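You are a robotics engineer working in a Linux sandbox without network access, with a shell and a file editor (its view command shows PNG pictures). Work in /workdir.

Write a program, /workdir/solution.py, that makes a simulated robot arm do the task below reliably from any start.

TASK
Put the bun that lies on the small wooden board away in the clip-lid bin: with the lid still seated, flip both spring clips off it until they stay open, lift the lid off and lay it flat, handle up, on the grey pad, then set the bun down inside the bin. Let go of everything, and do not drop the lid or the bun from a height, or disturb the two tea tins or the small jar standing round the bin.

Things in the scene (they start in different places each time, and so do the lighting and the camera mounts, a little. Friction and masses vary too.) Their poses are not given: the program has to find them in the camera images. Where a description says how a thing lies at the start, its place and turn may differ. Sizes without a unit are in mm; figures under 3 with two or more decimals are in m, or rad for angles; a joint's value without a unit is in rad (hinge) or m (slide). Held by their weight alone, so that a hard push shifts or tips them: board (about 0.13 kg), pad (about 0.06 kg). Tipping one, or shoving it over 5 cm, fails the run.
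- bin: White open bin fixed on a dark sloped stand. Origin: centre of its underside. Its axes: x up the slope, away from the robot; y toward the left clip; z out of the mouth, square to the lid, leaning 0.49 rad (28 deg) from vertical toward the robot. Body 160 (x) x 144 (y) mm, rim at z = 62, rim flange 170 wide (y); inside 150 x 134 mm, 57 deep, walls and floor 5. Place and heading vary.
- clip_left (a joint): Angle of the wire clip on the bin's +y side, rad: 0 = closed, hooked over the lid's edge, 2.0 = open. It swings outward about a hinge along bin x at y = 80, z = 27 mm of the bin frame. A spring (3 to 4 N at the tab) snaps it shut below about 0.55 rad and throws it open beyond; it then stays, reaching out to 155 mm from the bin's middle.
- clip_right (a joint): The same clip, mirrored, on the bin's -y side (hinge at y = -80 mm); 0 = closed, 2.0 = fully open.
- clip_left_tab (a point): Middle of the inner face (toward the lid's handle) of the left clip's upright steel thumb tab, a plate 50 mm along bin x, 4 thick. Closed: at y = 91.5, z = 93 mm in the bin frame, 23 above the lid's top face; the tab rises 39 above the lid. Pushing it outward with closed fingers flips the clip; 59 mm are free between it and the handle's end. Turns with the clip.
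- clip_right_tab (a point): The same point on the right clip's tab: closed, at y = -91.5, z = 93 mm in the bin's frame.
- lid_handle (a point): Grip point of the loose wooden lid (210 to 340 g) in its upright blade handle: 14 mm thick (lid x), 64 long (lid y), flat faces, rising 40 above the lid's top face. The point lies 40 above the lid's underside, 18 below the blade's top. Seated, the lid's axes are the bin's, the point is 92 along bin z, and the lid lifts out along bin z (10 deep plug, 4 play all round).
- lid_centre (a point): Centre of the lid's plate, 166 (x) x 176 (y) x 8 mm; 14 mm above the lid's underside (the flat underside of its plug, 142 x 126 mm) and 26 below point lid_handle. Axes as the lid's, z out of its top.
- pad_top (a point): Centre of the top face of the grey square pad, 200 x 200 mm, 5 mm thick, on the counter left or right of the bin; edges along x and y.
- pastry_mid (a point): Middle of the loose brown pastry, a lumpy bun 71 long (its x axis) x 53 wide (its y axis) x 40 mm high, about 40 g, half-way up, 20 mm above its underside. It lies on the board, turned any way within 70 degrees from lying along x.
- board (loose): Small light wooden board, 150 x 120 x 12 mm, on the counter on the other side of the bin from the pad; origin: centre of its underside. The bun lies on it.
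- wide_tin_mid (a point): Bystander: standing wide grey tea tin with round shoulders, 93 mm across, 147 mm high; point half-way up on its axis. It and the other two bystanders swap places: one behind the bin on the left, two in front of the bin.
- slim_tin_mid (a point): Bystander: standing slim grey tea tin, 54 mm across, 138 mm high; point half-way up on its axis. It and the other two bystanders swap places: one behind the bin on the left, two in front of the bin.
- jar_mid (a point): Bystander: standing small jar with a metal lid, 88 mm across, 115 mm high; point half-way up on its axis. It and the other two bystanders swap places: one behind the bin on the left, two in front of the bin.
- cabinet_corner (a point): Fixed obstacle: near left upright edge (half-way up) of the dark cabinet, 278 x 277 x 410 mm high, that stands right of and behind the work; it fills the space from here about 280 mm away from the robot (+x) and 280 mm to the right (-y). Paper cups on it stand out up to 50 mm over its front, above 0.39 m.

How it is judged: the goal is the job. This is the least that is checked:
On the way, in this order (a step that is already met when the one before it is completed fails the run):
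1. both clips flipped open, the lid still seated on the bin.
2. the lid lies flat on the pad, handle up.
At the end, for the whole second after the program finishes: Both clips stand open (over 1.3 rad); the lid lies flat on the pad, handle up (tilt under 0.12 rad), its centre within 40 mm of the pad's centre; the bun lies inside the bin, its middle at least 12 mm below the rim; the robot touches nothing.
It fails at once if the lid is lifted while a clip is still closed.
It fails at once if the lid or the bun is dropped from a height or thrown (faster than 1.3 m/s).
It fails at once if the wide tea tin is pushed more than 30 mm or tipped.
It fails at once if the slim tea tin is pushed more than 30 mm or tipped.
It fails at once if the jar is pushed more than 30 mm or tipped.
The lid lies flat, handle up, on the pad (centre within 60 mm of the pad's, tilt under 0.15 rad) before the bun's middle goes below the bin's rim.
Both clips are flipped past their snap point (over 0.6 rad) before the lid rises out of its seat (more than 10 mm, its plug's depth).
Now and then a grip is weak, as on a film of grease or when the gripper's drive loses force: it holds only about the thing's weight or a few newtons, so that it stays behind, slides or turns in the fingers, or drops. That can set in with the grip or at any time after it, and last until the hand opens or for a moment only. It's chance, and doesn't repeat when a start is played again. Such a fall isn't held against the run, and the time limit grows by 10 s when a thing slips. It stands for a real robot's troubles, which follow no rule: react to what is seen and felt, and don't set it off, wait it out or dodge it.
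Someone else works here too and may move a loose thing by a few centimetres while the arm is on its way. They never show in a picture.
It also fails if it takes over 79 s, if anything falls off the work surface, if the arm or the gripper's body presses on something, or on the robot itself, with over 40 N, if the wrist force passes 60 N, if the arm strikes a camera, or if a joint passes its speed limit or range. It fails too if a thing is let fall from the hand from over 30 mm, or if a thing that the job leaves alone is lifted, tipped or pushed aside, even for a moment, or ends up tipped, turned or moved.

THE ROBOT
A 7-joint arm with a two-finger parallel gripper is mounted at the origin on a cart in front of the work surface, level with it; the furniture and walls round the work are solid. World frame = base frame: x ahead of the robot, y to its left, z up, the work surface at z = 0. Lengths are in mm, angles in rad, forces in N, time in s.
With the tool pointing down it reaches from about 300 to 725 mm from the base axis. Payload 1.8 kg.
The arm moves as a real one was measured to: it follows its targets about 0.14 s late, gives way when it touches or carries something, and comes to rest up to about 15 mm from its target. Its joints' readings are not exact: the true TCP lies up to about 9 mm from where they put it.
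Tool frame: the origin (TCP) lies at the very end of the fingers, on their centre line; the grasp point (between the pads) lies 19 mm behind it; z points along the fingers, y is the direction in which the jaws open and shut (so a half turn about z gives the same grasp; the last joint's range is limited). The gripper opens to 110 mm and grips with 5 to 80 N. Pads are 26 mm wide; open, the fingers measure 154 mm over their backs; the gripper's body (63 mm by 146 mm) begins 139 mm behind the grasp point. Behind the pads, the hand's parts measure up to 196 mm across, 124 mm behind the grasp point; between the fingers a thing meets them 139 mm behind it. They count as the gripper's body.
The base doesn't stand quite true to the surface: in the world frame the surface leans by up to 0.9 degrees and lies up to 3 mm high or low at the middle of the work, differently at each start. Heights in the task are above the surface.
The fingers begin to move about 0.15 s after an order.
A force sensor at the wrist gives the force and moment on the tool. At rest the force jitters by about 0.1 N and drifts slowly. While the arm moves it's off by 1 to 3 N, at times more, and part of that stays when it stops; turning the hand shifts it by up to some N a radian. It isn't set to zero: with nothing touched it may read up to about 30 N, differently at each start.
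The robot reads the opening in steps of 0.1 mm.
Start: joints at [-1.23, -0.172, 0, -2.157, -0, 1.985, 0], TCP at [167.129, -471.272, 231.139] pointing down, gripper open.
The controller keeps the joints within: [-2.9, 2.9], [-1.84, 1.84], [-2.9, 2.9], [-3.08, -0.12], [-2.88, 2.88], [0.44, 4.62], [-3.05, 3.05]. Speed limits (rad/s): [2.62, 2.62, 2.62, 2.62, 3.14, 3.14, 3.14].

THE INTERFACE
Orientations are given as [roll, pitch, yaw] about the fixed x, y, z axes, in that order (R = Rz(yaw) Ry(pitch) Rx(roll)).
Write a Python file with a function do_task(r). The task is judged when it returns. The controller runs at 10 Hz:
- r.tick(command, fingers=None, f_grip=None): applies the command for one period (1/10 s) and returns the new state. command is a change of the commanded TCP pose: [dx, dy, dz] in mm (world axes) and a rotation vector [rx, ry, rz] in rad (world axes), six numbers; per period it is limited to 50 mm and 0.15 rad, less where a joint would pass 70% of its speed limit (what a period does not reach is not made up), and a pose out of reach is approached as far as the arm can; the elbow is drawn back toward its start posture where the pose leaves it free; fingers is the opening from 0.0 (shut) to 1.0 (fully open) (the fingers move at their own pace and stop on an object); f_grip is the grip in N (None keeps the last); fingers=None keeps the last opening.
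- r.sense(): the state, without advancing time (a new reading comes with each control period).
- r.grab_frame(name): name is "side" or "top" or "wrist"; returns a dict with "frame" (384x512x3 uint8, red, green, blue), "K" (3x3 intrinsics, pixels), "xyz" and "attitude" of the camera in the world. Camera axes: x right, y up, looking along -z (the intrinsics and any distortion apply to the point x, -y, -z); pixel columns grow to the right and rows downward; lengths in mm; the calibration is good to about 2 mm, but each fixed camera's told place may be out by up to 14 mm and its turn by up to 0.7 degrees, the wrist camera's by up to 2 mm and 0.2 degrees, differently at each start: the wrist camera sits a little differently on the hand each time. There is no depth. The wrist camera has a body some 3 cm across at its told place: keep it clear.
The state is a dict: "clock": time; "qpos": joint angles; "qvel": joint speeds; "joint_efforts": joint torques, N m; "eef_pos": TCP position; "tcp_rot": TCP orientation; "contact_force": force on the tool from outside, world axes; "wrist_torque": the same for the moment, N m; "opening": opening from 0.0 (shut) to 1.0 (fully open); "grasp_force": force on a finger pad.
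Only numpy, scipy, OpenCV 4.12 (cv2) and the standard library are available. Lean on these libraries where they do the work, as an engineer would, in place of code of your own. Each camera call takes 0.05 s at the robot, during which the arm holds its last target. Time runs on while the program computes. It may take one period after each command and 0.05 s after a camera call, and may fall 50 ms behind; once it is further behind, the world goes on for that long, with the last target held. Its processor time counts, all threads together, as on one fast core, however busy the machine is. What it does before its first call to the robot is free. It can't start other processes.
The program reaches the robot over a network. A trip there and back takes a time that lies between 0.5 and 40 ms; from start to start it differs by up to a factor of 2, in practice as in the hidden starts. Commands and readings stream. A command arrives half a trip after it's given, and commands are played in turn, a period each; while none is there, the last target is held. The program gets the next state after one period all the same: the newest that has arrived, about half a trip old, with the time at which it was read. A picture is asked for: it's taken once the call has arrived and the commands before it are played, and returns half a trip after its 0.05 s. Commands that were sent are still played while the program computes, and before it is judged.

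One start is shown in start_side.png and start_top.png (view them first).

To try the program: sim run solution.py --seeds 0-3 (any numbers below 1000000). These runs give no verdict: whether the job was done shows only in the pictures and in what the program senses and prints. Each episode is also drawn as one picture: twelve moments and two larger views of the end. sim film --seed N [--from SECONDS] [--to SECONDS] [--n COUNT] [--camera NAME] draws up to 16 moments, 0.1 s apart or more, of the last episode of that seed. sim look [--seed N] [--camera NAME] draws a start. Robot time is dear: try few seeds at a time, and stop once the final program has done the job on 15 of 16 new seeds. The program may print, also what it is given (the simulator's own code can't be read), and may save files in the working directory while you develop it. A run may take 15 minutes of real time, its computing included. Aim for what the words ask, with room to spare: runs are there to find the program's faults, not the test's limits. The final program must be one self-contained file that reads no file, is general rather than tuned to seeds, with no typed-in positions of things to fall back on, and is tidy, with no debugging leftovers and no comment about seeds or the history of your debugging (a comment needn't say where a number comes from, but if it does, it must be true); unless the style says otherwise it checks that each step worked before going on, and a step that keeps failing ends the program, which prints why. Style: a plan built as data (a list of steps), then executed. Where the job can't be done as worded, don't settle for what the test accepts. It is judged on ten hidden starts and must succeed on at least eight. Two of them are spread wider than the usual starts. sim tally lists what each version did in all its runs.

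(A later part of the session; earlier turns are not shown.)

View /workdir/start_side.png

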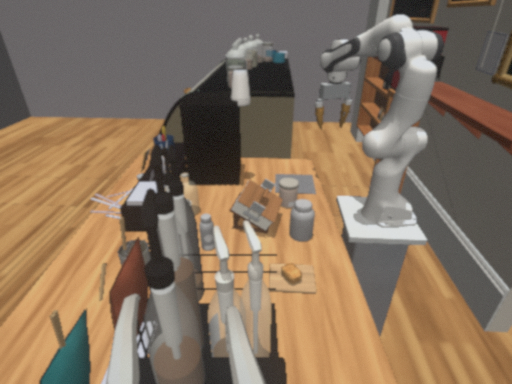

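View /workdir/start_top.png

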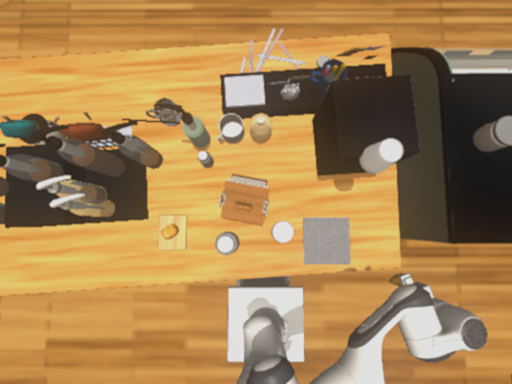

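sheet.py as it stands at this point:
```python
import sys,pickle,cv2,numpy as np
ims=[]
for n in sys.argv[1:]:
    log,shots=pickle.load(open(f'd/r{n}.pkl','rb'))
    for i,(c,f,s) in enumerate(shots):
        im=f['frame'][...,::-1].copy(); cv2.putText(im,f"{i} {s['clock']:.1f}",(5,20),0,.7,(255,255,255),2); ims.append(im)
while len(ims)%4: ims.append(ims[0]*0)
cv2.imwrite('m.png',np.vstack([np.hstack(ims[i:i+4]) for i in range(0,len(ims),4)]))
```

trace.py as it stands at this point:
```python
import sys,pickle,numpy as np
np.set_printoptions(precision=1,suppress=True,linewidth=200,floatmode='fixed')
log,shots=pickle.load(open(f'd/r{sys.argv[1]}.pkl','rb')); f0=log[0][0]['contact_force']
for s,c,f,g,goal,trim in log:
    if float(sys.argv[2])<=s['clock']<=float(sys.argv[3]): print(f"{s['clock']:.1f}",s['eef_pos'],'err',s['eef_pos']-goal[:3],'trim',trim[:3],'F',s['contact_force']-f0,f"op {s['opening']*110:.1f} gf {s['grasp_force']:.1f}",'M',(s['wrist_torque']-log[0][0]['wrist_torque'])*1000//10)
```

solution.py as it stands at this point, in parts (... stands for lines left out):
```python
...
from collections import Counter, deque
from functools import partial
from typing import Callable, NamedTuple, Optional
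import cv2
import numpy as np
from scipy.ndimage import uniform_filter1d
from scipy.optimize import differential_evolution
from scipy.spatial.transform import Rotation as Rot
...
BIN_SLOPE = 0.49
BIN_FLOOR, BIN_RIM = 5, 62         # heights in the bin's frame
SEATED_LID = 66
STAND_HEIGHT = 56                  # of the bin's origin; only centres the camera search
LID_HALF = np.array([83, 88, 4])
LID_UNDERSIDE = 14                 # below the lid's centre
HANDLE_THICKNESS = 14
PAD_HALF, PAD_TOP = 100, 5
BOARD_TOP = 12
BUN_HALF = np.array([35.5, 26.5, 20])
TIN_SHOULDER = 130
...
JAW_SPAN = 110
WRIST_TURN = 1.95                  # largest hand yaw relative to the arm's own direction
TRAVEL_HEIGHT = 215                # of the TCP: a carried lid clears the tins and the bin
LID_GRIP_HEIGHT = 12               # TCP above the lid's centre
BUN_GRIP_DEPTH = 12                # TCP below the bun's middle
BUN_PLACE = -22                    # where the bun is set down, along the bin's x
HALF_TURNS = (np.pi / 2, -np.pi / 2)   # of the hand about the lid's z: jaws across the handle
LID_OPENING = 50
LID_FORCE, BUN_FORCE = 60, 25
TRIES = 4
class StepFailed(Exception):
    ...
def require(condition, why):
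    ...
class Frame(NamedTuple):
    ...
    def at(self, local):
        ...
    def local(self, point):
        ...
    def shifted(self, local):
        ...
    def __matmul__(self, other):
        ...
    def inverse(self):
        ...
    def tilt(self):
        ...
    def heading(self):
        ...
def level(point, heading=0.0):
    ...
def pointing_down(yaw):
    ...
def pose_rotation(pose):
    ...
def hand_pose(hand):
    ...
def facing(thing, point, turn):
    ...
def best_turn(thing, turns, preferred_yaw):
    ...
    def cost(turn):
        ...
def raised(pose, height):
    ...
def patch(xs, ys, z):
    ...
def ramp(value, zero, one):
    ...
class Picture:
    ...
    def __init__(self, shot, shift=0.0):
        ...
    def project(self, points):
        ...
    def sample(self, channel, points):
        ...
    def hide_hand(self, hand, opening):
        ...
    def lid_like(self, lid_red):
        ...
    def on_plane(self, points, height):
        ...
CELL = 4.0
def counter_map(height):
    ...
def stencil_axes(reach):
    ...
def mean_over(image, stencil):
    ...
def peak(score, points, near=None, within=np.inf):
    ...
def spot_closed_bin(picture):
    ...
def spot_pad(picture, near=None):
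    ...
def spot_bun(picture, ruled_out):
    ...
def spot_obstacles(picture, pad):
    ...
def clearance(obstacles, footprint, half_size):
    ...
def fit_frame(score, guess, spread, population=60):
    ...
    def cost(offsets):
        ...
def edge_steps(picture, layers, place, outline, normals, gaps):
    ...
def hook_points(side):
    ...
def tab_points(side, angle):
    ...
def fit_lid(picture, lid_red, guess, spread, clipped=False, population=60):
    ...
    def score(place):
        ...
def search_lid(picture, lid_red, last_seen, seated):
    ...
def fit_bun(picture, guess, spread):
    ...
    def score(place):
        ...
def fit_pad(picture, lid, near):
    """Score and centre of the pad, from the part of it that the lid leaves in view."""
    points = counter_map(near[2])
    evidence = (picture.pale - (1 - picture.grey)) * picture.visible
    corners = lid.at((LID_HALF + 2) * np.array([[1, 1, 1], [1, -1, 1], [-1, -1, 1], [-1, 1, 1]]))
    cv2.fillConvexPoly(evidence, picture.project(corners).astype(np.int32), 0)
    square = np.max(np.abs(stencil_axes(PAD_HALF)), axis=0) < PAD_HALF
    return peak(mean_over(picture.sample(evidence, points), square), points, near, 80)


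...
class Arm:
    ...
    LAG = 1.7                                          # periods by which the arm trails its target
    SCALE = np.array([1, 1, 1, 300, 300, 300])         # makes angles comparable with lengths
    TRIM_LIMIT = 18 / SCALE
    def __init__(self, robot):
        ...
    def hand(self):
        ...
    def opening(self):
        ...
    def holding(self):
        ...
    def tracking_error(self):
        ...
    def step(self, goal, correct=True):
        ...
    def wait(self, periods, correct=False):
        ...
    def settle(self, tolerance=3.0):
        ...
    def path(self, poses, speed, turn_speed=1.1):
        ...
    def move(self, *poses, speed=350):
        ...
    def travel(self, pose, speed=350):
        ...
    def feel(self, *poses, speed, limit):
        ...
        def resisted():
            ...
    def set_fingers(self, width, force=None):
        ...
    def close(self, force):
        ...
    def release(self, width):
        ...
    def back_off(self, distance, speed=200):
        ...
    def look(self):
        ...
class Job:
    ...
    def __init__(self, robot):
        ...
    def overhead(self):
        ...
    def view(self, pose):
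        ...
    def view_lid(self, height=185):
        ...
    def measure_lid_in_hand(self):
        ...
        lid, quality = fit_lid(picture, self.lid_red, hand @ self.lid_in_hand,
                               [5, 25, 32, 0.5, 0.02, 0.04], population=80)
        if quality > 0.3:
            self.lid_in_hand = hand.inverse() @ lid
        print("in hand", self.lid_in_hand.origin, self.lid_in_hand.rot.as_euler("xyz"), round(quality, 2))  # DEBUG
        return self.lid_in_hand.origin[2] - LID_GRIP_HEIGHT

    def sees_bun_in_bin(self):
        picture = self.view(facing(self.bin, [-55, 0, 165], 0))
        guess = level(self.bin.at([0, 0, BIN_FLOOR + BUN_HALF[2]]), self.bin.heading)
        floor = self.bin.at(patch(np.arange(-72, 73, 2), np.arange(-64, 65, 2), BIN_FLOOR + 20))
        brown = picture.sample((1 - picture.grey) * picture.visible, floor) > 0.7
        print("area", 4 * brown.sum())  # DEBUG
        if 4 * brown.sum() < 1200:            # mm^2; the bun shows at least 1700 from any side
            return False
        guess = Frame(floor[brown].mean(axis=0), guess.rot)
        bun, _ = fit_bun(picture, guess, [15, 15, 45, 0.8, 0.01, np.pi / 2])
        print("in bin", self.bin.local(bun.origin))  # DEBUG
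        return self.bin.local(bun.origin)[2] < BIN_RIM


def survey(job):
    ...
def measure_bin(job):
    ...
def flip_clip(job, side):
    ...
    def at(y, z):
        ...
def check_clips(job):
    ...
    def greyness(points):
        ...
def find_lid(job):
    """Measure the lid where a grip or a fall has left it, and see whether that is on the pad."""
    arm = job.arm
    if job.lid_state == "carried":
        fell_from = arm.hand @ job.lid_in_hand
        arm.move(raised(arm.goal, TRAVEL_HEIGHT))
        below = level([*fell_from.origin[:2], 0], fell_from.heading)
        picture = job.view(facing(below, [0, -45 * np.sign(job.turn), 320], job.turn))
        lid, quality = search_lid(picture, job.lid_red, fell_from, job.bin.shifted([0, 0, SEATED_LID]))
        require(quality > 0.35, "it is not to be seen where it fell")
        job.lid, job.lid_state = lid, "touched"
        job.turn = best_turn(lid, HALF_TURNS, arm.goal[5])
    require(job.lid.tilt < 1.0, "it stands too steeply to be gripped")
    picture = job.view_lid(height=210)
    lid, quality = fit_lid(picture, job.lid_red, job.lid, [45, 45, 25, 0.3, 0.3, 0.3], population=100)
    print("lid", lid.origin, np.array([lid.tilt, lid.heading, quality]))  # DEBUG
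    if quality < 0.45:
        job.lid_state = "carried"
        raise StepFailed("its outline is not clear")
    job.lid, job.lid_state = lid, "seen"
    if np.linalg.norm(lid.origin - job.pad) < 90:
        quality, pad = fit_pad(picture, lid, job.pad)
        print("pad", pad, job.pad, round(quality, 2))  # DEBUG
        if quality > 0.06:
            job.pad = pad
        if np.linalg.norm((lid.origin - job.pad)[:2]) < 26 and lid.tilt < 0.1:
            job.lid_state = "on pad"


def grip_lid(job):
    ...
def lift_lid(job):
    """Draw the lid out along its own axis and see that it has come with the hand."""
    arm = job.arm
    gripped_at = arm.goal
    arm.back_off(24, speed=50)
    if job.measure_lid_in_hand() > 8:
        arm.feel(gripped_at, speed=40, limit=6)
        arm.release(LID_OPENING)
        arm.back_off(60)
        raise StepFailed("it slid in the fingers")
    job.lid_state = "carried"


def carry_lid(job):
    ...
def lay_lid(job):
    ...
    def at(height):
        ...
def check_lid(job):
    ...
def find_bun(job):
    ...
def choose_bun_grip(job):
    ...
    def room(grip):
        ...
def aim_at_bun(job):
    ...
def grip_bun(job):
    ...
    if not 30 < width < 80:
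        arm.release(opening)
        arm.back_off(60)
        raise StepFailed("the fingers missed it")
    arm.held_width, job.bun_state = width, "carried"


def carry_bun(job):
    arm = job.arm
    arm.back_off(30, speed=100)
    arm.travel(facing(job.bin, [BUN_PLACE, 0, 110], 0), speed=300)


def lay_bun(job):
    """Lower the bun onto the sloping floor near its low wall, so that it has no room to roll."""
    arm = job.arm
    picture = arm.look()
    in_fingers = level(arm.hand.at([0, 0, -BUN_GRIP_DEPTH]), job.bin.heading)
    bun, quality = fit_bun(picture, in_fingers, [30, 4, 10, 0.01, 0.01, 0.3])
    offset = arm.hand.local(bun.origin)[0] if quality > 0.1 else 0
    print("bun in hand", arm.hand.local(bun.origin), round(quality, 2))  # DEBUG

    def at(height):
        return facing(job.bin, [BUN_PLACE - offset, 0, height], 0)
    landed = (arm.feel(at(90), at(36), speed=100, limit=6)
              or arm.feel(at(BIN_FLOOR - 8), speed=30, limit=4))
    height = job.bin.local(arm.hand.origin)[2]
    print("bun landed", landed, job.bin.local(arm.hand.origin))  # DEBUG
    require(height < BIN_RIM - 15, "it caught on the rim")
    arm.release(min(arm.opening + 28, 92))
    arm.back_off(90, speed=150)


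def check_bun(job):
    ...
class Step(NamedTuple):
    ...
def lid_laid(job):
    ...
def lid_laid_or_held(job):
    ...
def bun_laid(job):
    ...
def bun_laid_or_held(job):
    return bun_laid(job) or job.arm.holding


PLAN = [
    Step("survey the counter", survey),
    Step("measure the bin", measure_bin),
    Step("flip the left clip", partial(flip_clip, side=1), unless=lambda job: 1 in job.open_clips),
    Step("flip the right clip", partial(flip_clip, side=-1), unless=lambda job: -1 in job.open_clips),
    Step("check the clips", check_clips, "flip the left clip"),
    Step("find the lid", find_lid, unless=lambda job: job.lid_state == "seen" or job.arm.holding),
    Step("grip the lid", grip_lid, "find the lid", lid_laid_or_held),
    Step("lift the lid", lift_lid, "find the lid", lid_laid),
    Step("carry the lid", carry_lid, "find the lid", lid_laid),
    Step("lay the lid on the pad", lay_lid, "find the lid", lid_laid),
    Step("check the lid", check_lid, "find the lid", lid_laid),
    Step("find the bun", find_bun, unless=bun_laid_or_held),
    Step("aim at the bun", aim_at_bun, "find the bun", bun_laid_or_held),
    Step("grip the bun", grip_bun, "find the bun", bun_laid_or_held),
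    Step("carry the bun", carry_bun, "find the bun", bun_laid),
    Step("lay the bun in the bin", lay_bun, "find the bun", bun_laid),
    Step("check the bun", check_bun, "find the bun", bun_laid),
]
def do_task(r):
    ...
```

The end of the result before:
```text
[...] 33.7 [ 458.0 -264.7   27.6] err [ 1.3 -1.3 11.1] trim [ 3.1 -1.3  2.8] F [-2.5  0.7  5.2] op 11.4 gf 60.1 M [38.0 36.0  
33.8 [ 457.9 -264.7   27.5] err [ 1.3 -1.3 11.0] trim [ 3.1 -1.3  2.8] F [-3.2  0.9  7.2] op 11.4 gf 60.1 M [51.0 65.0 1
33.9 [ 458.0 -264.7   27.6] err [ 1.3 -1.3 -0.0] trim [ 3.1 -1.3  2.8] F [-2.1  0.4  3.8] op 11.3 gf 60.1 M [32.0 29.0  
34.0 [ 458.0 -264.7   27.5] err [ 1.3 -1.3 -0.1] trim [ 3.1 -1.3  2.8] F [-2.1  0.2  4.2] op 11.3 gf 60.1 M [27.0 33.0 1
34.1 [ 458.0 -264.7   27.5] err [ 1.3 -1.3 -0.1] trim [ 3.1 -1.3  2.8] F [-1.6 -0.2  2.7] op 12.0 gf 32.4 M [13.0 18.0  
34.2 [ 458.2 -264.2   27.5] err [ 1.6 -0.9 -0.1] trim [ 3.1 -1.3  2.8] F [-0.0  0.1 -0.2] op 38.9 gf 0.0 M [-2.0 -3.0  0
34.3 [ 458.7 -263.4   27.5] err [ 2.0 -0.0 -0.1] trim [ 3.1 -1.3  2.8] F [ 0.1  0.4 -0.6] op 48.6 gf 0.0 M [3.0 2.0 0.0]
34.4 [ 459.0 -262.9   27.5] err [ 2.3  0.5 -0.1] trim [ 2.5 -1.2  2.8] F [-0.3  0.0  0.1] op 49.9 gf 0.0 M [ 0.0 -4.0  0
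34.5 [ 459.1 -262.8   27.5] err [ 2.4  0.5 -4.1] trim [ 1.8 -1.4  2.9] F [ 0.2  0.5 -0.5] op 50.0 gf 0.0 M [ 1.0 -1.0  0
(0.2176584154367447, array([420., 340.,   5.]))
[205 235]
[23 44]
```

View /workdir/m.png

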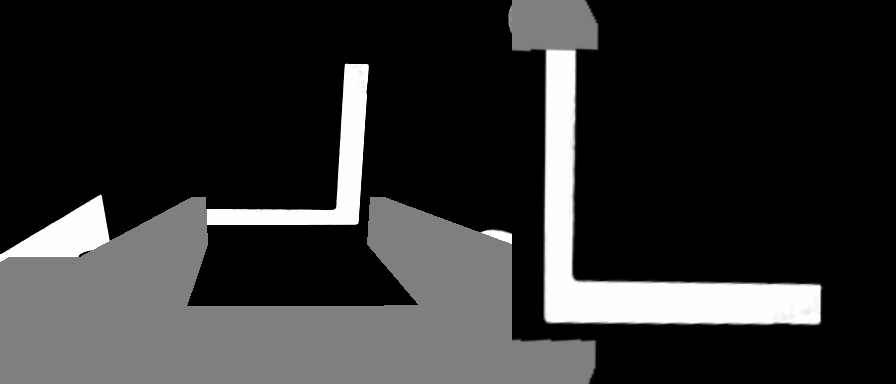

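```bash
cd /workdir; cat > edit2.py <<'E'
s=open('solution.py').read()
def rep(a,b,new):
    global s
    i=s.index(a); j=s.index(b,i); s=s[:i]+new+s[j:]
def sub(a,b):
    global s
    assert a in s,a
    s=s.replace(a,b)
sub("    points = counter_map(near[2])\n","    steps = np.arange(-190, 191, 2.0)\n    points = patch(near[0] + steps, near[1] + steps, lid.origin[2] - LID_UNDERSIDE)\n")
rep("    square = np.max(np.abs(stencil_axes(PAD_HALF))","\n\n# ----","""    score = cv2.blur(picture.sample(evidence, points), (PAD_HALF + 1, PAD_HALF + 1))
    return peak(score, points, near, 80)
""")
sub("[:2]) < 26 and lid.tilt < 0.1","[:2]) < 28 and lid.tilt < 0.1")
sub("""    if job.measure_lid_in_hand() > 8:
""","""    if job.measure_lid_in_hand() > 6 or arm.state["grasp_force"] < LID_FORCE / 2:
""")
sub('"it slid in the fingers"','"the grip is weak"')
rep("    bun, quality = fit_bun(picture, in_fingers","    height = job.bin.local","""    bun, quality = fit_bun(picture, in_fingers, [30, 4, 14, 0.01, 0.01, 0.3])
    along, _, below = arm.hand.local(bun.origin if quality > 0.1 else in_fingers.origin)
    print("bun in hand", arm.hand.local(bun.origin), round(quality, 2))  # DEBUG

    def at(gap):
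        return facing(job.bin, [BUN_PLACE - along, 0, BIN_FLOOR + BUN_HALF[2] + below + gap], 0)
    landed = arm.feel(at(75), at(13), speed=80, limit=6) or arm.feel(at(-14), speed=16, limit=3)
""")
sub("""    arm.back_off(30, speed=100)
    arm.travel(facing(job.bin, [BUN_PLACE, 0, 110]""","""    arm.travel(facing(job.bin, [BUN_PLACE, 0, 110]""")
sub("""def carry_bun(job):
    arm = job.arm
""","""def lift_bun(job):
    arm = job.arm
    gripped_at = arm.goal
    arm.back_off(22, speed=80)
    if job.measure_bun_in_hand()[2] > 0 or arm.state["grasp_force"] < BUN_FORCE / 2:
        arm.feel(gripped_at, speed=40, limit=4)
        arm.release(arm.opening + 28)
        arm.back_off(60)
        raise StepFailed("the grip is weak")


def carry_bun(job):
    arm = job.arm
""")
rep("    picture = arm.look()\n    in_fingers","\n    def at(gap)","    along, _, below = job.measure_bun_in_hand()\n")
sub("    def sees_bun_in_bin","""    def measure_bun_in_hand(self):
        \"\"\"The bun's middle in the hand's frame.\"\"\"
        picture = self.arm.look()
        hand = self.arm.hand
        expected = level(hand.at([0, 0, -BUN_GRIP_DEPTH]), hand.heading + self.bun_across)
        bun, quality = fit_bun(picture, expected, [25, 25, 25, 0.01, 0.01, 0.3])
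        print("bun in hand", hand.local(bun.origin), round(quality, 2))  # DEBUG
        return hand.local(bun.origin if quality > 0.1 else expected.origin)

    def sees_bun_in_bin""")
sub("hand.heading + self.bun_across","hand.heading - self.turn")
sub("""    Step("carry the bun",""","""    Step("lift the bun", lift_bun, "find the bun", bun_laid),
    Step("carry the bun",""")
open('solution.py','w').write(s)
w=open('wrap.txt').read()
w=w.replace("        st=s.r.tick(c,f,g)","""        import sys
        fr=sys._getframe(); names=[]
        while fr: names.append(fr.f_code.co_name); fr=fr.f_back
        for k,v in list(_INJ.items()):
            if k in names and _arm[0].holding:
                v[0]-=1
                if v[0]<0:
                    f=f if v[0]<-3 else (_arm[0].held_width+8)/110
                    if v[0]==-1: print('INJECT',k,s.log[-1][0]['eef_pos'])
        st=s.r.tick(c,f,g)""").replace("_arm=[]","_arm=[]\n_INJ={}#INJ")
w=w.replace("        print('max|q7|'","""        F=np.array([np.linalg.norm(l[0]['contact_force']-rec.log[0][0]['contact_force']) for l in rec.log])
        print('Fmax',F.max().round(),'at',round(rec.log[F.argmax()][0]['clock'],1),end=' ')
        print('max|q7|'""")
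open('wrap.txt','w').write(w)
E
python3 edit2.py
cat > inj.sh <<'E'
cat solution.py wrap.txt | sed "s/^_INJ={}#INJ/_INJ=$2/" > inj_$1.py; sim run inj_$1.py --seeds $1 | tee -a runs.log; rm inj_$1.py
E
sh inj.sh 5 "{'carry_lid':[4],'carry_bun':[14]}"; sh inj.sh 6 "{'carry_lid':[12],'carry_bun':[7]}"
```

```text
seed 5: stopped at 89.00 s: out of time (89.0 s, 1.32 s of it while the program computed)
  peaks (forces smoothed over 0.04 s; joint_speed as a share of its limit): {'wrist_N': 12.79, 'joint_speed': 0.65}
  printed:
    REC 5736494927
    [0.0 survey the counter] survey [552.   104.   114.23] -0.21 [364. 432.   5.] 1.57
    [0.0 measure the bin] bin [556.45 111.97 113.5 ] [-0.01 -0.49 -0.18] [ 1.13  0.09 -0.01]
    [3.5 flip the left clip] [8.9 flip the right clip] [15.3 check the clips] clip 1 [0. 1.]
    clip -1 [0. 1.]
    lid [555.99 112.34 113.55] 1.0
    [16.4 grip the lid] lid width [11.78 10.6  60.  ]
    [20.0 lift the lid] in hand [-0.98  1.83  9.86] [-3.1  -0.02  1.58] 0.58
    [21.2 carry the lid] pad [368. 440.   5.] 0.96
    INJECT carry_lid [534.43 112.64 149.85]
    22.4 s: could not carry the lid: it slipped out of the fingers
    [22.4 find the lid] search [(array([415.59, 132.47,  13.63]), np.float64(0.13), np.float64(0.645)), (array([422.6 , 129.04,  44.68]), np.float64(0.44), np.float64(0.872)), (array([423.99, 126.31,  83.43]), np.float64(0.58), np.float64(0.758))]
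    lid [420.65 130.25  48.52] [ 0.4  -0.18  0.92]
    [25.5 grip the lid] lid width [ 0.   22.77  4.71]
    29.6 s: could not grip the lid: the fingers missed the handle
    [29.6 find the lid] lid [421.25 131.05  46.98] [ 0.41 -0.18  0.99]
    [30.8 grip the lid] lid width [12.24 10.99 36.5 ]
    [34.2 lift the lid] in hand [-1.96  0.19 21.66] [-3.05  0.02  1.58] 0.63
    38.3 s: could not lift the lid: the grip is weak
    [38.3 find the lid] lid [421.27 129.08  46.85] [ 0.42 -0.19  1.  ]
    [39.5 grip the lid] lid width [11.43 10.71 59.96]
    [43.0 lift the lid] in hand [-2.87  1.11 12.23] [-3.14  0.01  1.57] 0.63
    [44.1 carry the lid] pad [368. 440.   5.] 0.96
    [46.5 lay the lid on the pad] in hand [-4.34  0.72 10.84] [-3.13 -0.01  1.58] 0.57
    landed [360.87 439.86  26.66] [360. 440.  19.]
    [50.7 check the lid] lid [362.09 441.89  25.44] [0.03 0.01 1.1 ]
    pad [364.   444.    11.44] [368. 440.   5.] 0.12
    [52.0 find the bun] bun top 0.61 [ 392. -244.   32.]
    bun [ 399.15 -262.37   28.24] [1.06 0.57]
    [54.8 aim at the bun] grip 0 84 15
    bun [ 398.05 -259.15   30.58] [1.05 0.57]
    [57.0 grip the bun] bun width [47.46 24.99] [ 398.88 -259.4    18.59]
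    [59.1 lift the bun] bun in hand [  0.5    0.18 -13.46] 0.3
    [60.0 carry the bun] INJECT carry_bun [ 443.94 -134.73  216.54]
    62.1 s: could not carry the bun: it slipped out of the fingers
    [62.1 find the bun] bun top 0.34 [508.  -4.  32.]
    bun [518.94 -19.5   31.74] [-1.03  0.22]
    [66.1 aim at the bun] grip 1.5707963267948966 94 -19
    bun [514.35 -18.18  31.06] [-1.14  0.24]
    [67.8 grip the bun] bun width [0.   5.49] [517.28 -24.4   61.39]
    70.2 s: could not grip the bun: the fingers missed it
    [70.2 find the bun] bun top 0.34 [508.  -4.  32.]
    bun [519.33 -20.04  28.02] [-1.02  0.22]
    [74.7 aim at the bun] grip 1.5707963267948966 94 -19
    bun [514.84 -18.55  30.24] [-1.11  0.24]
    [76.4 grip the bun] bun width [0.  4.2] [519.47 -24.17  62.32]
    78.6 s: could not grip the bun: the fingers missed it
    [78.6 find the bun] bun top 0.34 [508.  -4.  32.]
    bun [519.72 -19.42  31.85] [-1.04  0.22]
    [83.0 aim at the bun] grip 1.5707963267948966 94 -19
    bun [514.97 -16.74  34.52] [-1.13  0.24]
    [84.8 grip the bun] bun width [0.   3.57] [520.03 -24.67  66.46]
    86.9 s: could not grip the bun: the fingers missed it
    [86.9 find the bun] Fmax 14.0 at 27.9 max|q7| 1.6498745730302409
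seed 5 drawn, picture: /workdir/pics/film_12_5.png
1 run
seed 6: stopped at 52.88 s: the arm or the gripper's body pressed on something with over 40 N (gripper body/arm wrist3 on syrup_bottle_8_c2) (52.88 s, 1.07 s of it while the program computed)
  peaks (forces smoothed over 0.04 s; joint_speed as a share of its limit): {'wrist_N': 41.53, 'joint_speed': 0.65}
  printed:
    REC 5836002028
    [0.0 survey the counter] survey [588.   100.   114.23] -0.07 [ 456. -252.    5.] -1.57
    [0.0 measure the bin] bin [588.71 104.96 117.36] [ 0.02 -0.49 -0.1 ] [ 1.05  0.07 -0.01]
    [3.1 flip the left clip] [8.9 flip the right clip] [14.2 check the clips] clip 1 [0. 1.]
    clip -1 [0. 1.]
    lid [589.08 105.12 117.17] 0.99
    [15.6 grip the lid] lid width [11.78 11.15 60.  ]
    [18.9 lift the lid] in hand [-1.94  1.08 10.67] [ 3.11  0.02 -1.57] 0.65
    [20.1 carry the lid] pad [ 460. -248.    5.] 0.92
    INJECT carry_lid [546.94  17.48 217.07]
    22.0 s: could not carry the lid: it slipped out of the fingers
    [22.0 find the lid] search [(array([ 536.32, -154.96,   26.71]), np.float64(0.03), np.float64(0.99)), (array([ 529.09, -155.96,   64.95]), np.float64(0.54), np.float64(0.831)), (array([ 527.36, -155.08,   77.81]), np.float64(0.6), np.float64(0.806))]
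    lid [ 536.9  -155.5    25.93] [0.01 0.7  1.02]
    [25.4 grip the lid] lid width [11.78 13.07 59.99]
    [28.7 lift the lid] in hand [-1.2   1.15 12.88] [ 3.13  0.02 -1.57] 0.67
    [29.9 carry the lid] [31.7 lay the lid on the pad] in hand [-0.37  0.94 12.81] [-3.14  0.01 -1.57] 0.64
    landed [ 461.5  -249.21   25.98] [ 460. -248.   19.]
    [36.1 check the lid] lid [ 462.74 -248.37   25.73] [ 0.03 -0.    1.  ]
    pad [ 464.   -248.     11.73] [ 460. -248.    5.] 0.13
    [37.3 find the bun] bun top 0.51 [432. 420.  32.]
    bun [439.48 427.18  40.46] [1.36 0.61]
    [40.1 aim at the bun] grip 0 84 15
    bun [439.76 427.94  40.61] [1.33 0.59]
    [42.5 grip the bun] bun width [48.5  24.89] [439.93 428.32  29.25]
    [44.6 lift the bun] bun in hand [  0.74   1.86 -15.98] 0.3
    [45.6 carry the bun] INJECT carry_bun [442.62 428.09 139.23]
    47.1 s: could not carry the bun: it slipped out of the fingers
    [47.1 find the bun] bun top 0.51 [508. 608.  32.]
    bun [515.99 613.36  38.4 ] [1.25 0.65]
    [52.5 aim at the bun] grip 1.5707963267948966 94 -22
    Fmax 43.0 at 52.9 max|q7| 2.6647141243568053
seed 6 drawn, picture: /workdir/pics/film_13_6.png
1 run
```

View /workdir/pics/film_12_5.png

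View /workdir/pics/film_13_6.png

```bash
cd /workdir; python3 sheet.py 5736494927; python3 trace.py 5736494927 26.5 29 | cut -c1-120;  python3 trace.py 5736494927 33 35.5 | cut -c1-120
```

View /workdir/m.png

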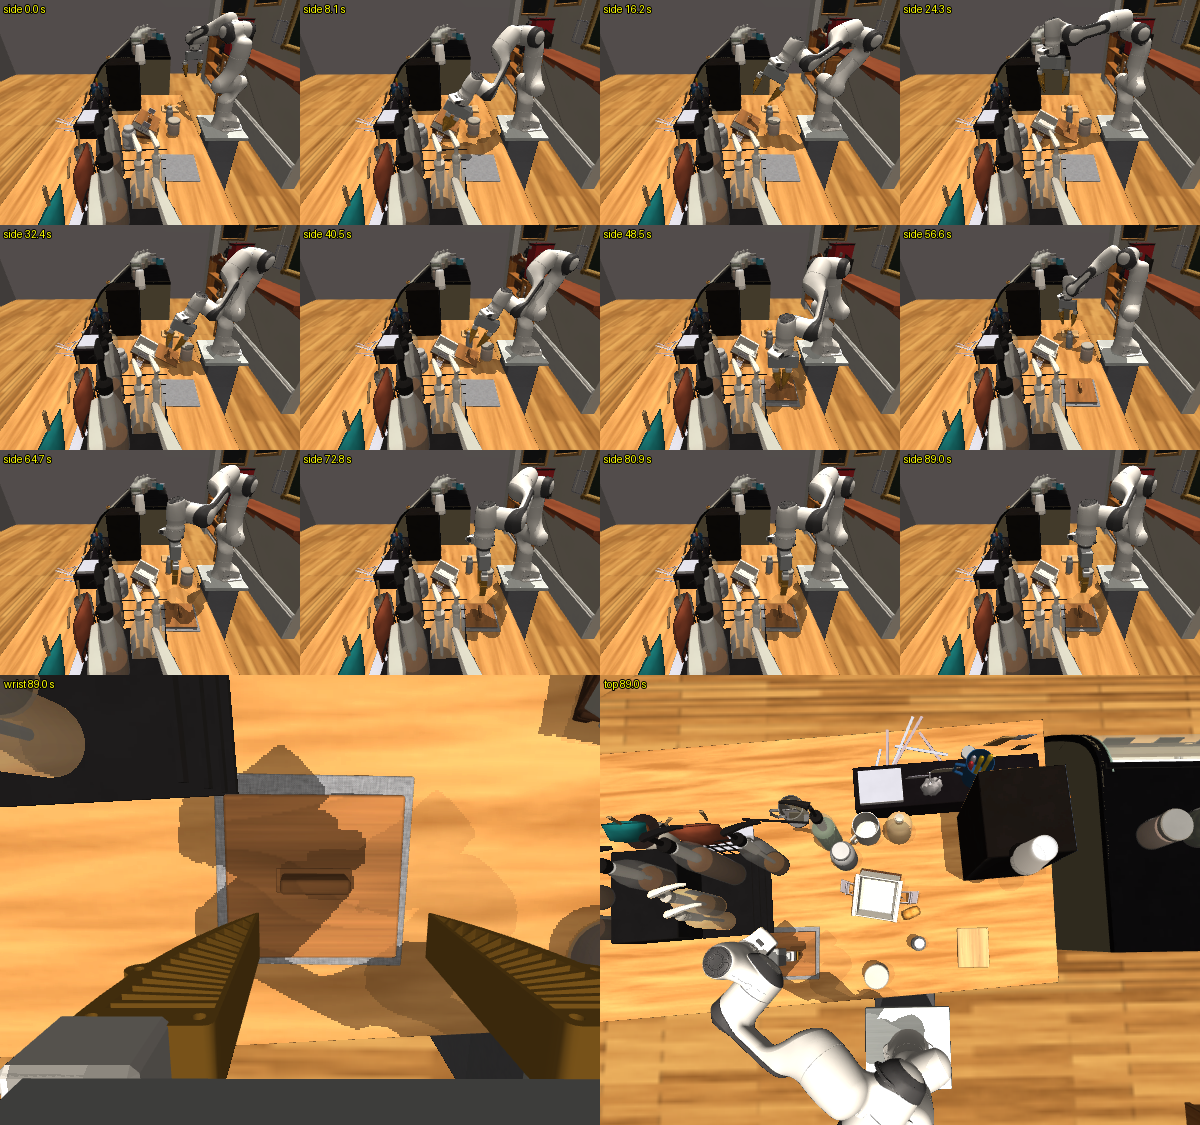

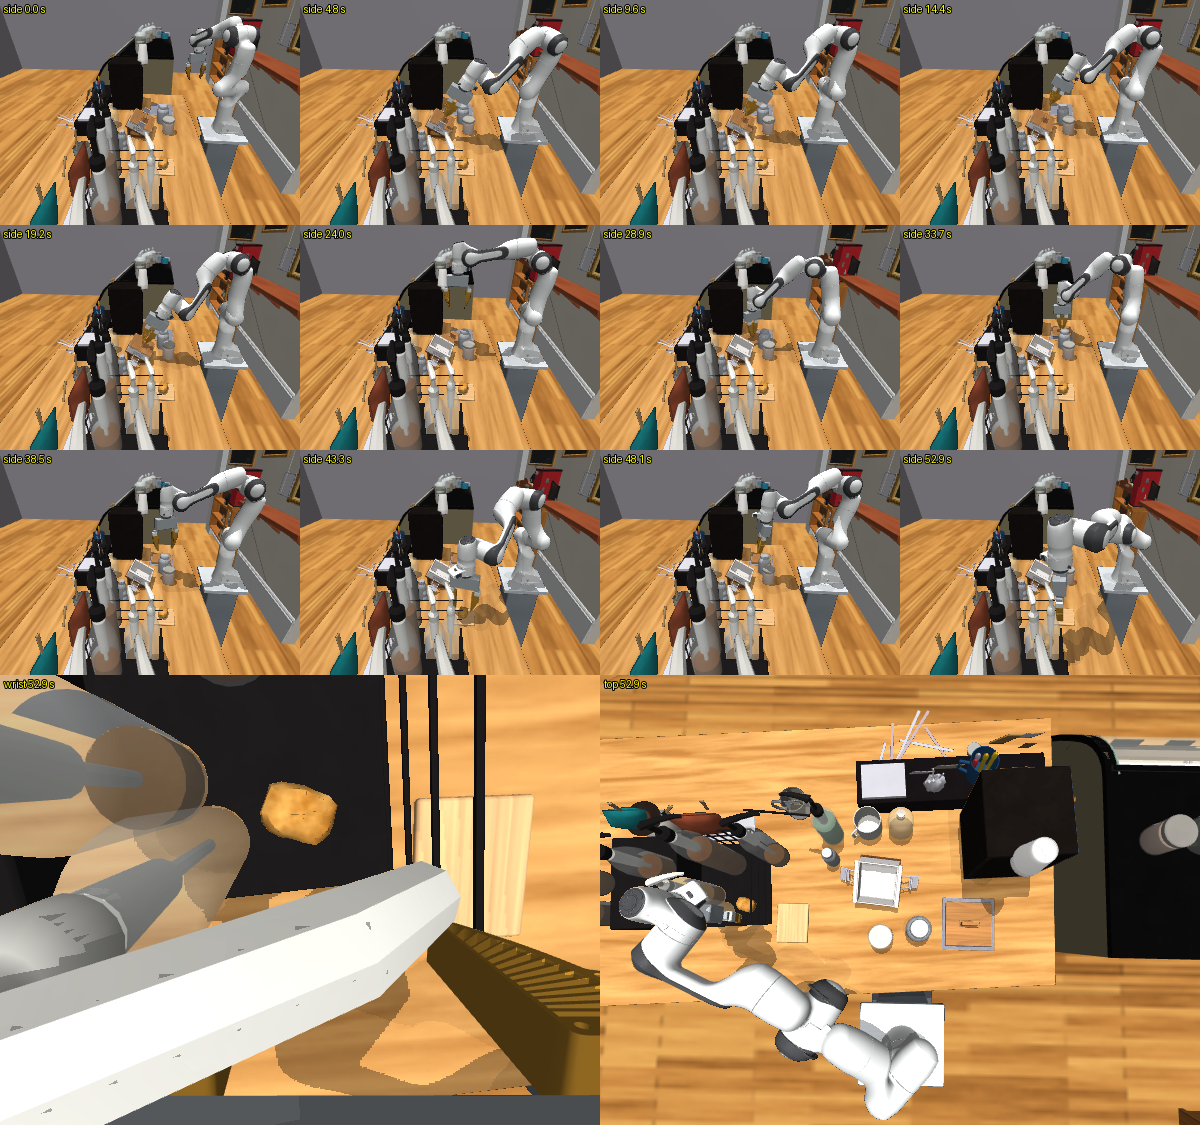

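```text
26.6 [380.2 127.8 120.3] err [-14.3  -5.6  10.5] trim [-1.7 -0.0  2.4] F [ 0.1 -0.0 -2.3] op 50.0 gf 0.0 M [ 7.0 99.0 25
26.7 [385.4 130.0 110.6] err [-11.5  -4.3   5.0] trim [-0.1  0.5  3.0] F [-0.2 -0.9 -1.5] op 50.0 gf 0.0 M [ 8.0 93.0 27
26.8 [390.1 132.9 106.6] err [-6.7 -1.4  1.0] trim [1.9 1.2 3.5] F [-1.0 -1.0 -0.7] op 50.0 gf 0.0 M [ 9.0 92.0 27.0]
26.9 [394.4 135.5 106.5] err [-2.4  1.2  0.9] trim [3.7 1.5 3.4] F [ 0.3 -0.4  0.5] op 50.0 gf 0.0 M [10.0 87.0 28.0]
27.0 [397.4 136.9 107.5] err [0.6 2.5 1.9] trim [4.4 1.2 3.1] F [ 0.1 -1.1 -0.5] op 50.0 gf 0.0 M [ 9.0 92.0 28.0]
27.1 [399.1 136.8 108.3] err [1.8 2.6 4.0] trim [4.2 0.5 2.6] F [ 0.1 -0.8  0.0] op 50.0 gf 0.0 M [ 9.0 93.0 27.0]
27.2 [400.4 136.2 108.5] err [2.0 2.1 6.7] trim [ 3.6 -0.2  1.8] F [-0.3 -0.4  0.4] op 50.0 gf 0.0 M [ 9.0 93.0 26.0]
27.3 [401.5 135.1 106.7] err [1.5 1.3 8.9] trim [ 2.7 -0.7  0.8] F [ 0.1 -0.6  0.6] op 50.0 gf 0.0 M [ 9.0 94.0 26.0]
27.4 [402.5 133.8 102.7] err [0.4 0.3 9.9] trim [ 1.7 -1.0 -0.1] F [-0.4 -0.4 -0.4] op 50.0 gf 0.0 M [ 8.0 95.0 26.0]
27.5 [403.7 132.3  96.6] err [-1.2 -0.6 10.4] trim [ 0.8 -0.9 -0.9] F [ 0.4 -0.7  0.6] op 50.0 gf 0.0 M [ 8.0 95.0 25.0]
27.6 [405.2 131.2  89.5] err [-2.4 -1.3  9.7] trim [ 0.3 -0.6 -1.5] F [ 0.2 -1.5  0.5] op 50.0 gf 0.4 M [10.0 82.0 27.0]
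27.7 [407.3 130.8  82.6] err [-3.0 -1.2  9.2] trim [ 0.0 -0.2 -1.9] F [ 0.7 -1.6  1.2] op 50.0 gf 0.0 M [10.0 90.0 27.0]
27.8 [410.9 131.3  78.1] err [-1.6 -0.3 10.0] trim [-0.0  0.3 -2.2] F [ 0.0 -0.3  1.3] op 50.0 gf 0.0 M [19.0 68.0 33.0]
27.9 [413.2 130.8  73.8] err [-0.9 -0.6  9.8] trim [-0.4  0.5 -2.9] F [-1.7  0.4 14.2] op 50.0 gf 8.2 M [-3.0 71.0 24.0]
28.0 [419.3 132.0  75.3] err [ 4.0  0.9 14.1] trim [-0.4  0.5 -2.9] F [ 0.3 -0.3  8.2] op 50.0 gf 3.7 M [ 8.0 60.0 28.0]
28.1 [421.7 132.3  74.8] err [ 6.3  1.1 13.6] trim [-2.1  0.4 -5.4] F [-0.4  0.1 10.5] op 50.0 gf 5.0 M [12.0 45.0 29.0]
28.2 [423.5 133.0  74.4] err [ 7.6  2.0 14.7] trim [-2.1  0.4 -5.4] F [-0.4  1.0 13.5] op 50.0 gf 6.7 M [12.0 23.0 31.0]
28.3 [425.1 133.7  74.6] err [ 9.2  2.7 14.9] trim [-2.1  0.4 -5.4] F [ 0.5 -0.2 11.1] op 50.0 gf 6.0 M [ 6.0 30.0 29.0]
28.4 [425.1 133.7  74.8] err [13.3  2.0  5.2] trim [-2.1  0.4 -5.4] F [ 0.3 -0.1  9.2] op 50.0 gf 4.7 M [ 6.0 44.0 27.0]
28.5 [424.0 133.9  74.6] err [12.2  2.1  5.0] trim [-2.1  0.4 -5.4] F [-0.3 -0.0  9.0] op 50.0 gf 4.6 M [ 4.0 48.0 28.0]
28.6 [423.3 134.1  74.5] err [11.5  2.4  4.8] trim [-2.1  0.4 -5.4] F [-0.3 -0.3  9.2] op 50.0 gf 4.6 M [ 3.0 48.0 28.0]
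28.7 [423.1 134.2  74.4] err [11.3  2.4  4.8] trim [-2.1  0.4 -5.4] F [-0.4 -0.3  9.1] op 50.0 gf 4.6 M [ 1.0 49.0 28.0]
28.8 [423.0 134.1  74.4] err [11.2  2.3  4.8] trim [-2.1  0.4 -5.4] F [-0.4 -0.5  9.2] op 50.0 gf 4.6 M [ 2.0 49.0 28.0]
28.9 [422.8 133.9  74.3] err [10.9  2.2  4.7] trim [-5.2 -0.3 -6.7] F [-0.2 -0.6  9.4] op 50.0 gf 4.7 M [ 0.0 42.0 28.0]
29.0 [420.4 134.3  73.7] err [10.1  2.2  0.4] trim [-8.3 -0.9 -8.0] F [ 0.3 -0.8  8.8] op 50.0 gf 4.9 M [-8.0 40.0 27.0]
33.0 [406.7 132.0  79.6] err [-4.1 -1.6  7.8] trim [-0.0  0.1 -2.2] F [-0.0 -0.8 -0.7] op 50.0 gf 0.0 M [16.0 96.0 26.0]
33.1 [407.0 130.8  71.5] err [-6.1 -2.2  5.1] trim [ 0.3  0.7 -2.4] F [ 0.0 -1.1 -0.5] op 50.0 gf 0.0 M [14.0 97.0 25.0]
33.2 [409.0 130.8  66.1] err [-5.8 -1.8  3.7] trim [ 1.2  1.4 -2.2] F [-0.0 -0.0  0.7] op 50.0 gf 0.0 M [18.0 93.0 27.0]
33.4 [411.3 130.5  62.2] err [-4.6 -1.8  2.5] trim [ 2.3  2.0 -2.1] F [-0.9 -1.0 -0.2] op 50.0 gf 0.0 M [14.0 96.0 26.0]
33.5 [413.7 130.7  59.5] err [-2.8 -1.5  1.3] trim [ 3.3  2.6 -2.1] F [-0.7 -1.2  0.1] op 50.0 gf 0.0 M [14.0 94.0 25.0]
33.5 [415.7 131.5  58.0] err [-0.9 -0.7 -0.0] trim [ 3.9  3.0 -2.1] F [-0.5 -1.4  0.0] op 50.0 gf 0.0 M [15.0 94.0 27.0]
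33.6 [417.0 132.4  57.3] err [ 0.4  0.3 -0.7] trim [ 4.1  3.2 -2.1] F [ 0.0 -1.4  0.0] op 50.0 gf 0.0 M [14.0 92.0 27.0]
33.8 [417.4 133.0  57.1] err [ 0.7  0.8 -0.9] trim [ 4.0  3.1 -1.9] F [-0.4 -1.2 -0.0] op 50.0 gf 0.0 M [14.0 96.0 27.0]
33.9 [417.4 133.1  57.2] err [ 0.8  0.9 -0.8] trim [ 4.0  3.1 -1.9] F [-0.1 -1.0 -0.1] op 50.0 gf 0.0 M [14.0 93.0 26.0]
34.0 [417.4 133.1  57.2] err [ 0.8  1.0 -0.8] trim [ 4.0  3.1 -1.9] F [-0.0 -0.9  0.4] op 48.4 gf 0.0 M [16.0 93.0 26.0]
34.0 [417.4 133.1  57.2] err [ 0.8  1.0 -0.8] trim [ 4.0  3.1 -1.9] F [-7.8  0.8  2.0] op 17.9 gf 4.3 M [ 87.0 353.0  25
34.1 [417.5 133.8  57.4] err [ 0.9  1.6 -0.6] trim [ 4.0  3.1 -1.9] F [-8.3 -2.2  8.8] op 12.4 gf 59.6 M [-79.0 138.0 -1
34.2 [417.5 133.8  57.4] err [ 0.9  1.6 -0.6] trim [ 4.0  3.1 -1.9] F [-2.4 -0.6  2.4] op 12.2 gf 36.5 M [ 1.0 96.0 21.0
34.4 [417.5 133.8  57.3] err [ 0.8  1.6 -0.7] trim [ 3.8  2.7 -1.7] F [-2.6 -0.5  1.7] op 12.8 gf 23.0 M [ 11.0 116.0  2
34.5 [417.5 133.8  57.4] err [ 1.2  1.5 -1.6] trim [ 3.6  2.2 -1.5] F [-2.9 -0.3  1.4] op 12.8 gf 22.8 M [ 20.0 126.0  2
34.5 [417.5 133.8  57.4] err [ 2.1  1.4 -3.3] trim [ 3.3  1.8 -1.3] F [-3.4 -0.1  1.2] op 12.8 gf 22.8 M [ 20.0 147.0  2
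34.6 [417.4 133.9  57.7] err [ 3.1  1.2 -5.8] trim [ 3.0  1.3 -0.9] F [-2.2 -1.1  1.1] op 12.8 gf 22.8 M [ -1.0 113.0  2
34.8 [417.0 134.7  58.2] err [ 4.2  1.6 -9.0] trim [ 2.5  0.9 -0.3] F [-1.1 -1.2  0.6] op 12.8 gf 22.8 M [ 9.0 91.0 26.0
34.9 [415.8 135.3  59.8] err [  4.9   1.7 -11.8] trim [2.1 0.3 0.5] F [-0.1 -1.0 -1.2] op 12.7 gf 22.8 M [ 19.0 103.0  2
35.0 [414.2 135.3  62.2] err [  4.7   1.4 -12.9] trim [ 1.7 -0.4  1.5] F [-0.1 -0.9 -2.8] op 12.7 gf 22.8 M [ 21.0 123.0
35.0 [413.0 135.4  65.4] err [  4.7   1.3 -12.2] trim [ 1.3 -1.0  2.8] F [-0.8 -0.7 -2.5] op 12.6 gf 22.8 M [ 24.0 129.0
35.1 [412.4 135.9  69.0] err [  4.7   1.6 -10.3] trim [ 0.7 -1.5  4.6] F [-0.2 -0.3 -2.4] op 11.1 gf 60.0 M [ 30.0 124.0
35.2 [411.5 135.9  72.4] err [ 4.2  1.5 -7.6] trim [ 0.7 -1.5  4.6] F [ 0.2 -0.8 -3.0] op 11.1 gf 60.0 M [ 29.0 127.0  2
35.4 [410.8 135.2  75.0] err [ 3.4  0.9 -5.0] trim [ 0.7 -1.5  4.6] F [-0.1 -0.3 -2.4] op 11.1 gf 60.0 M [ 27.0 129.0  2
```

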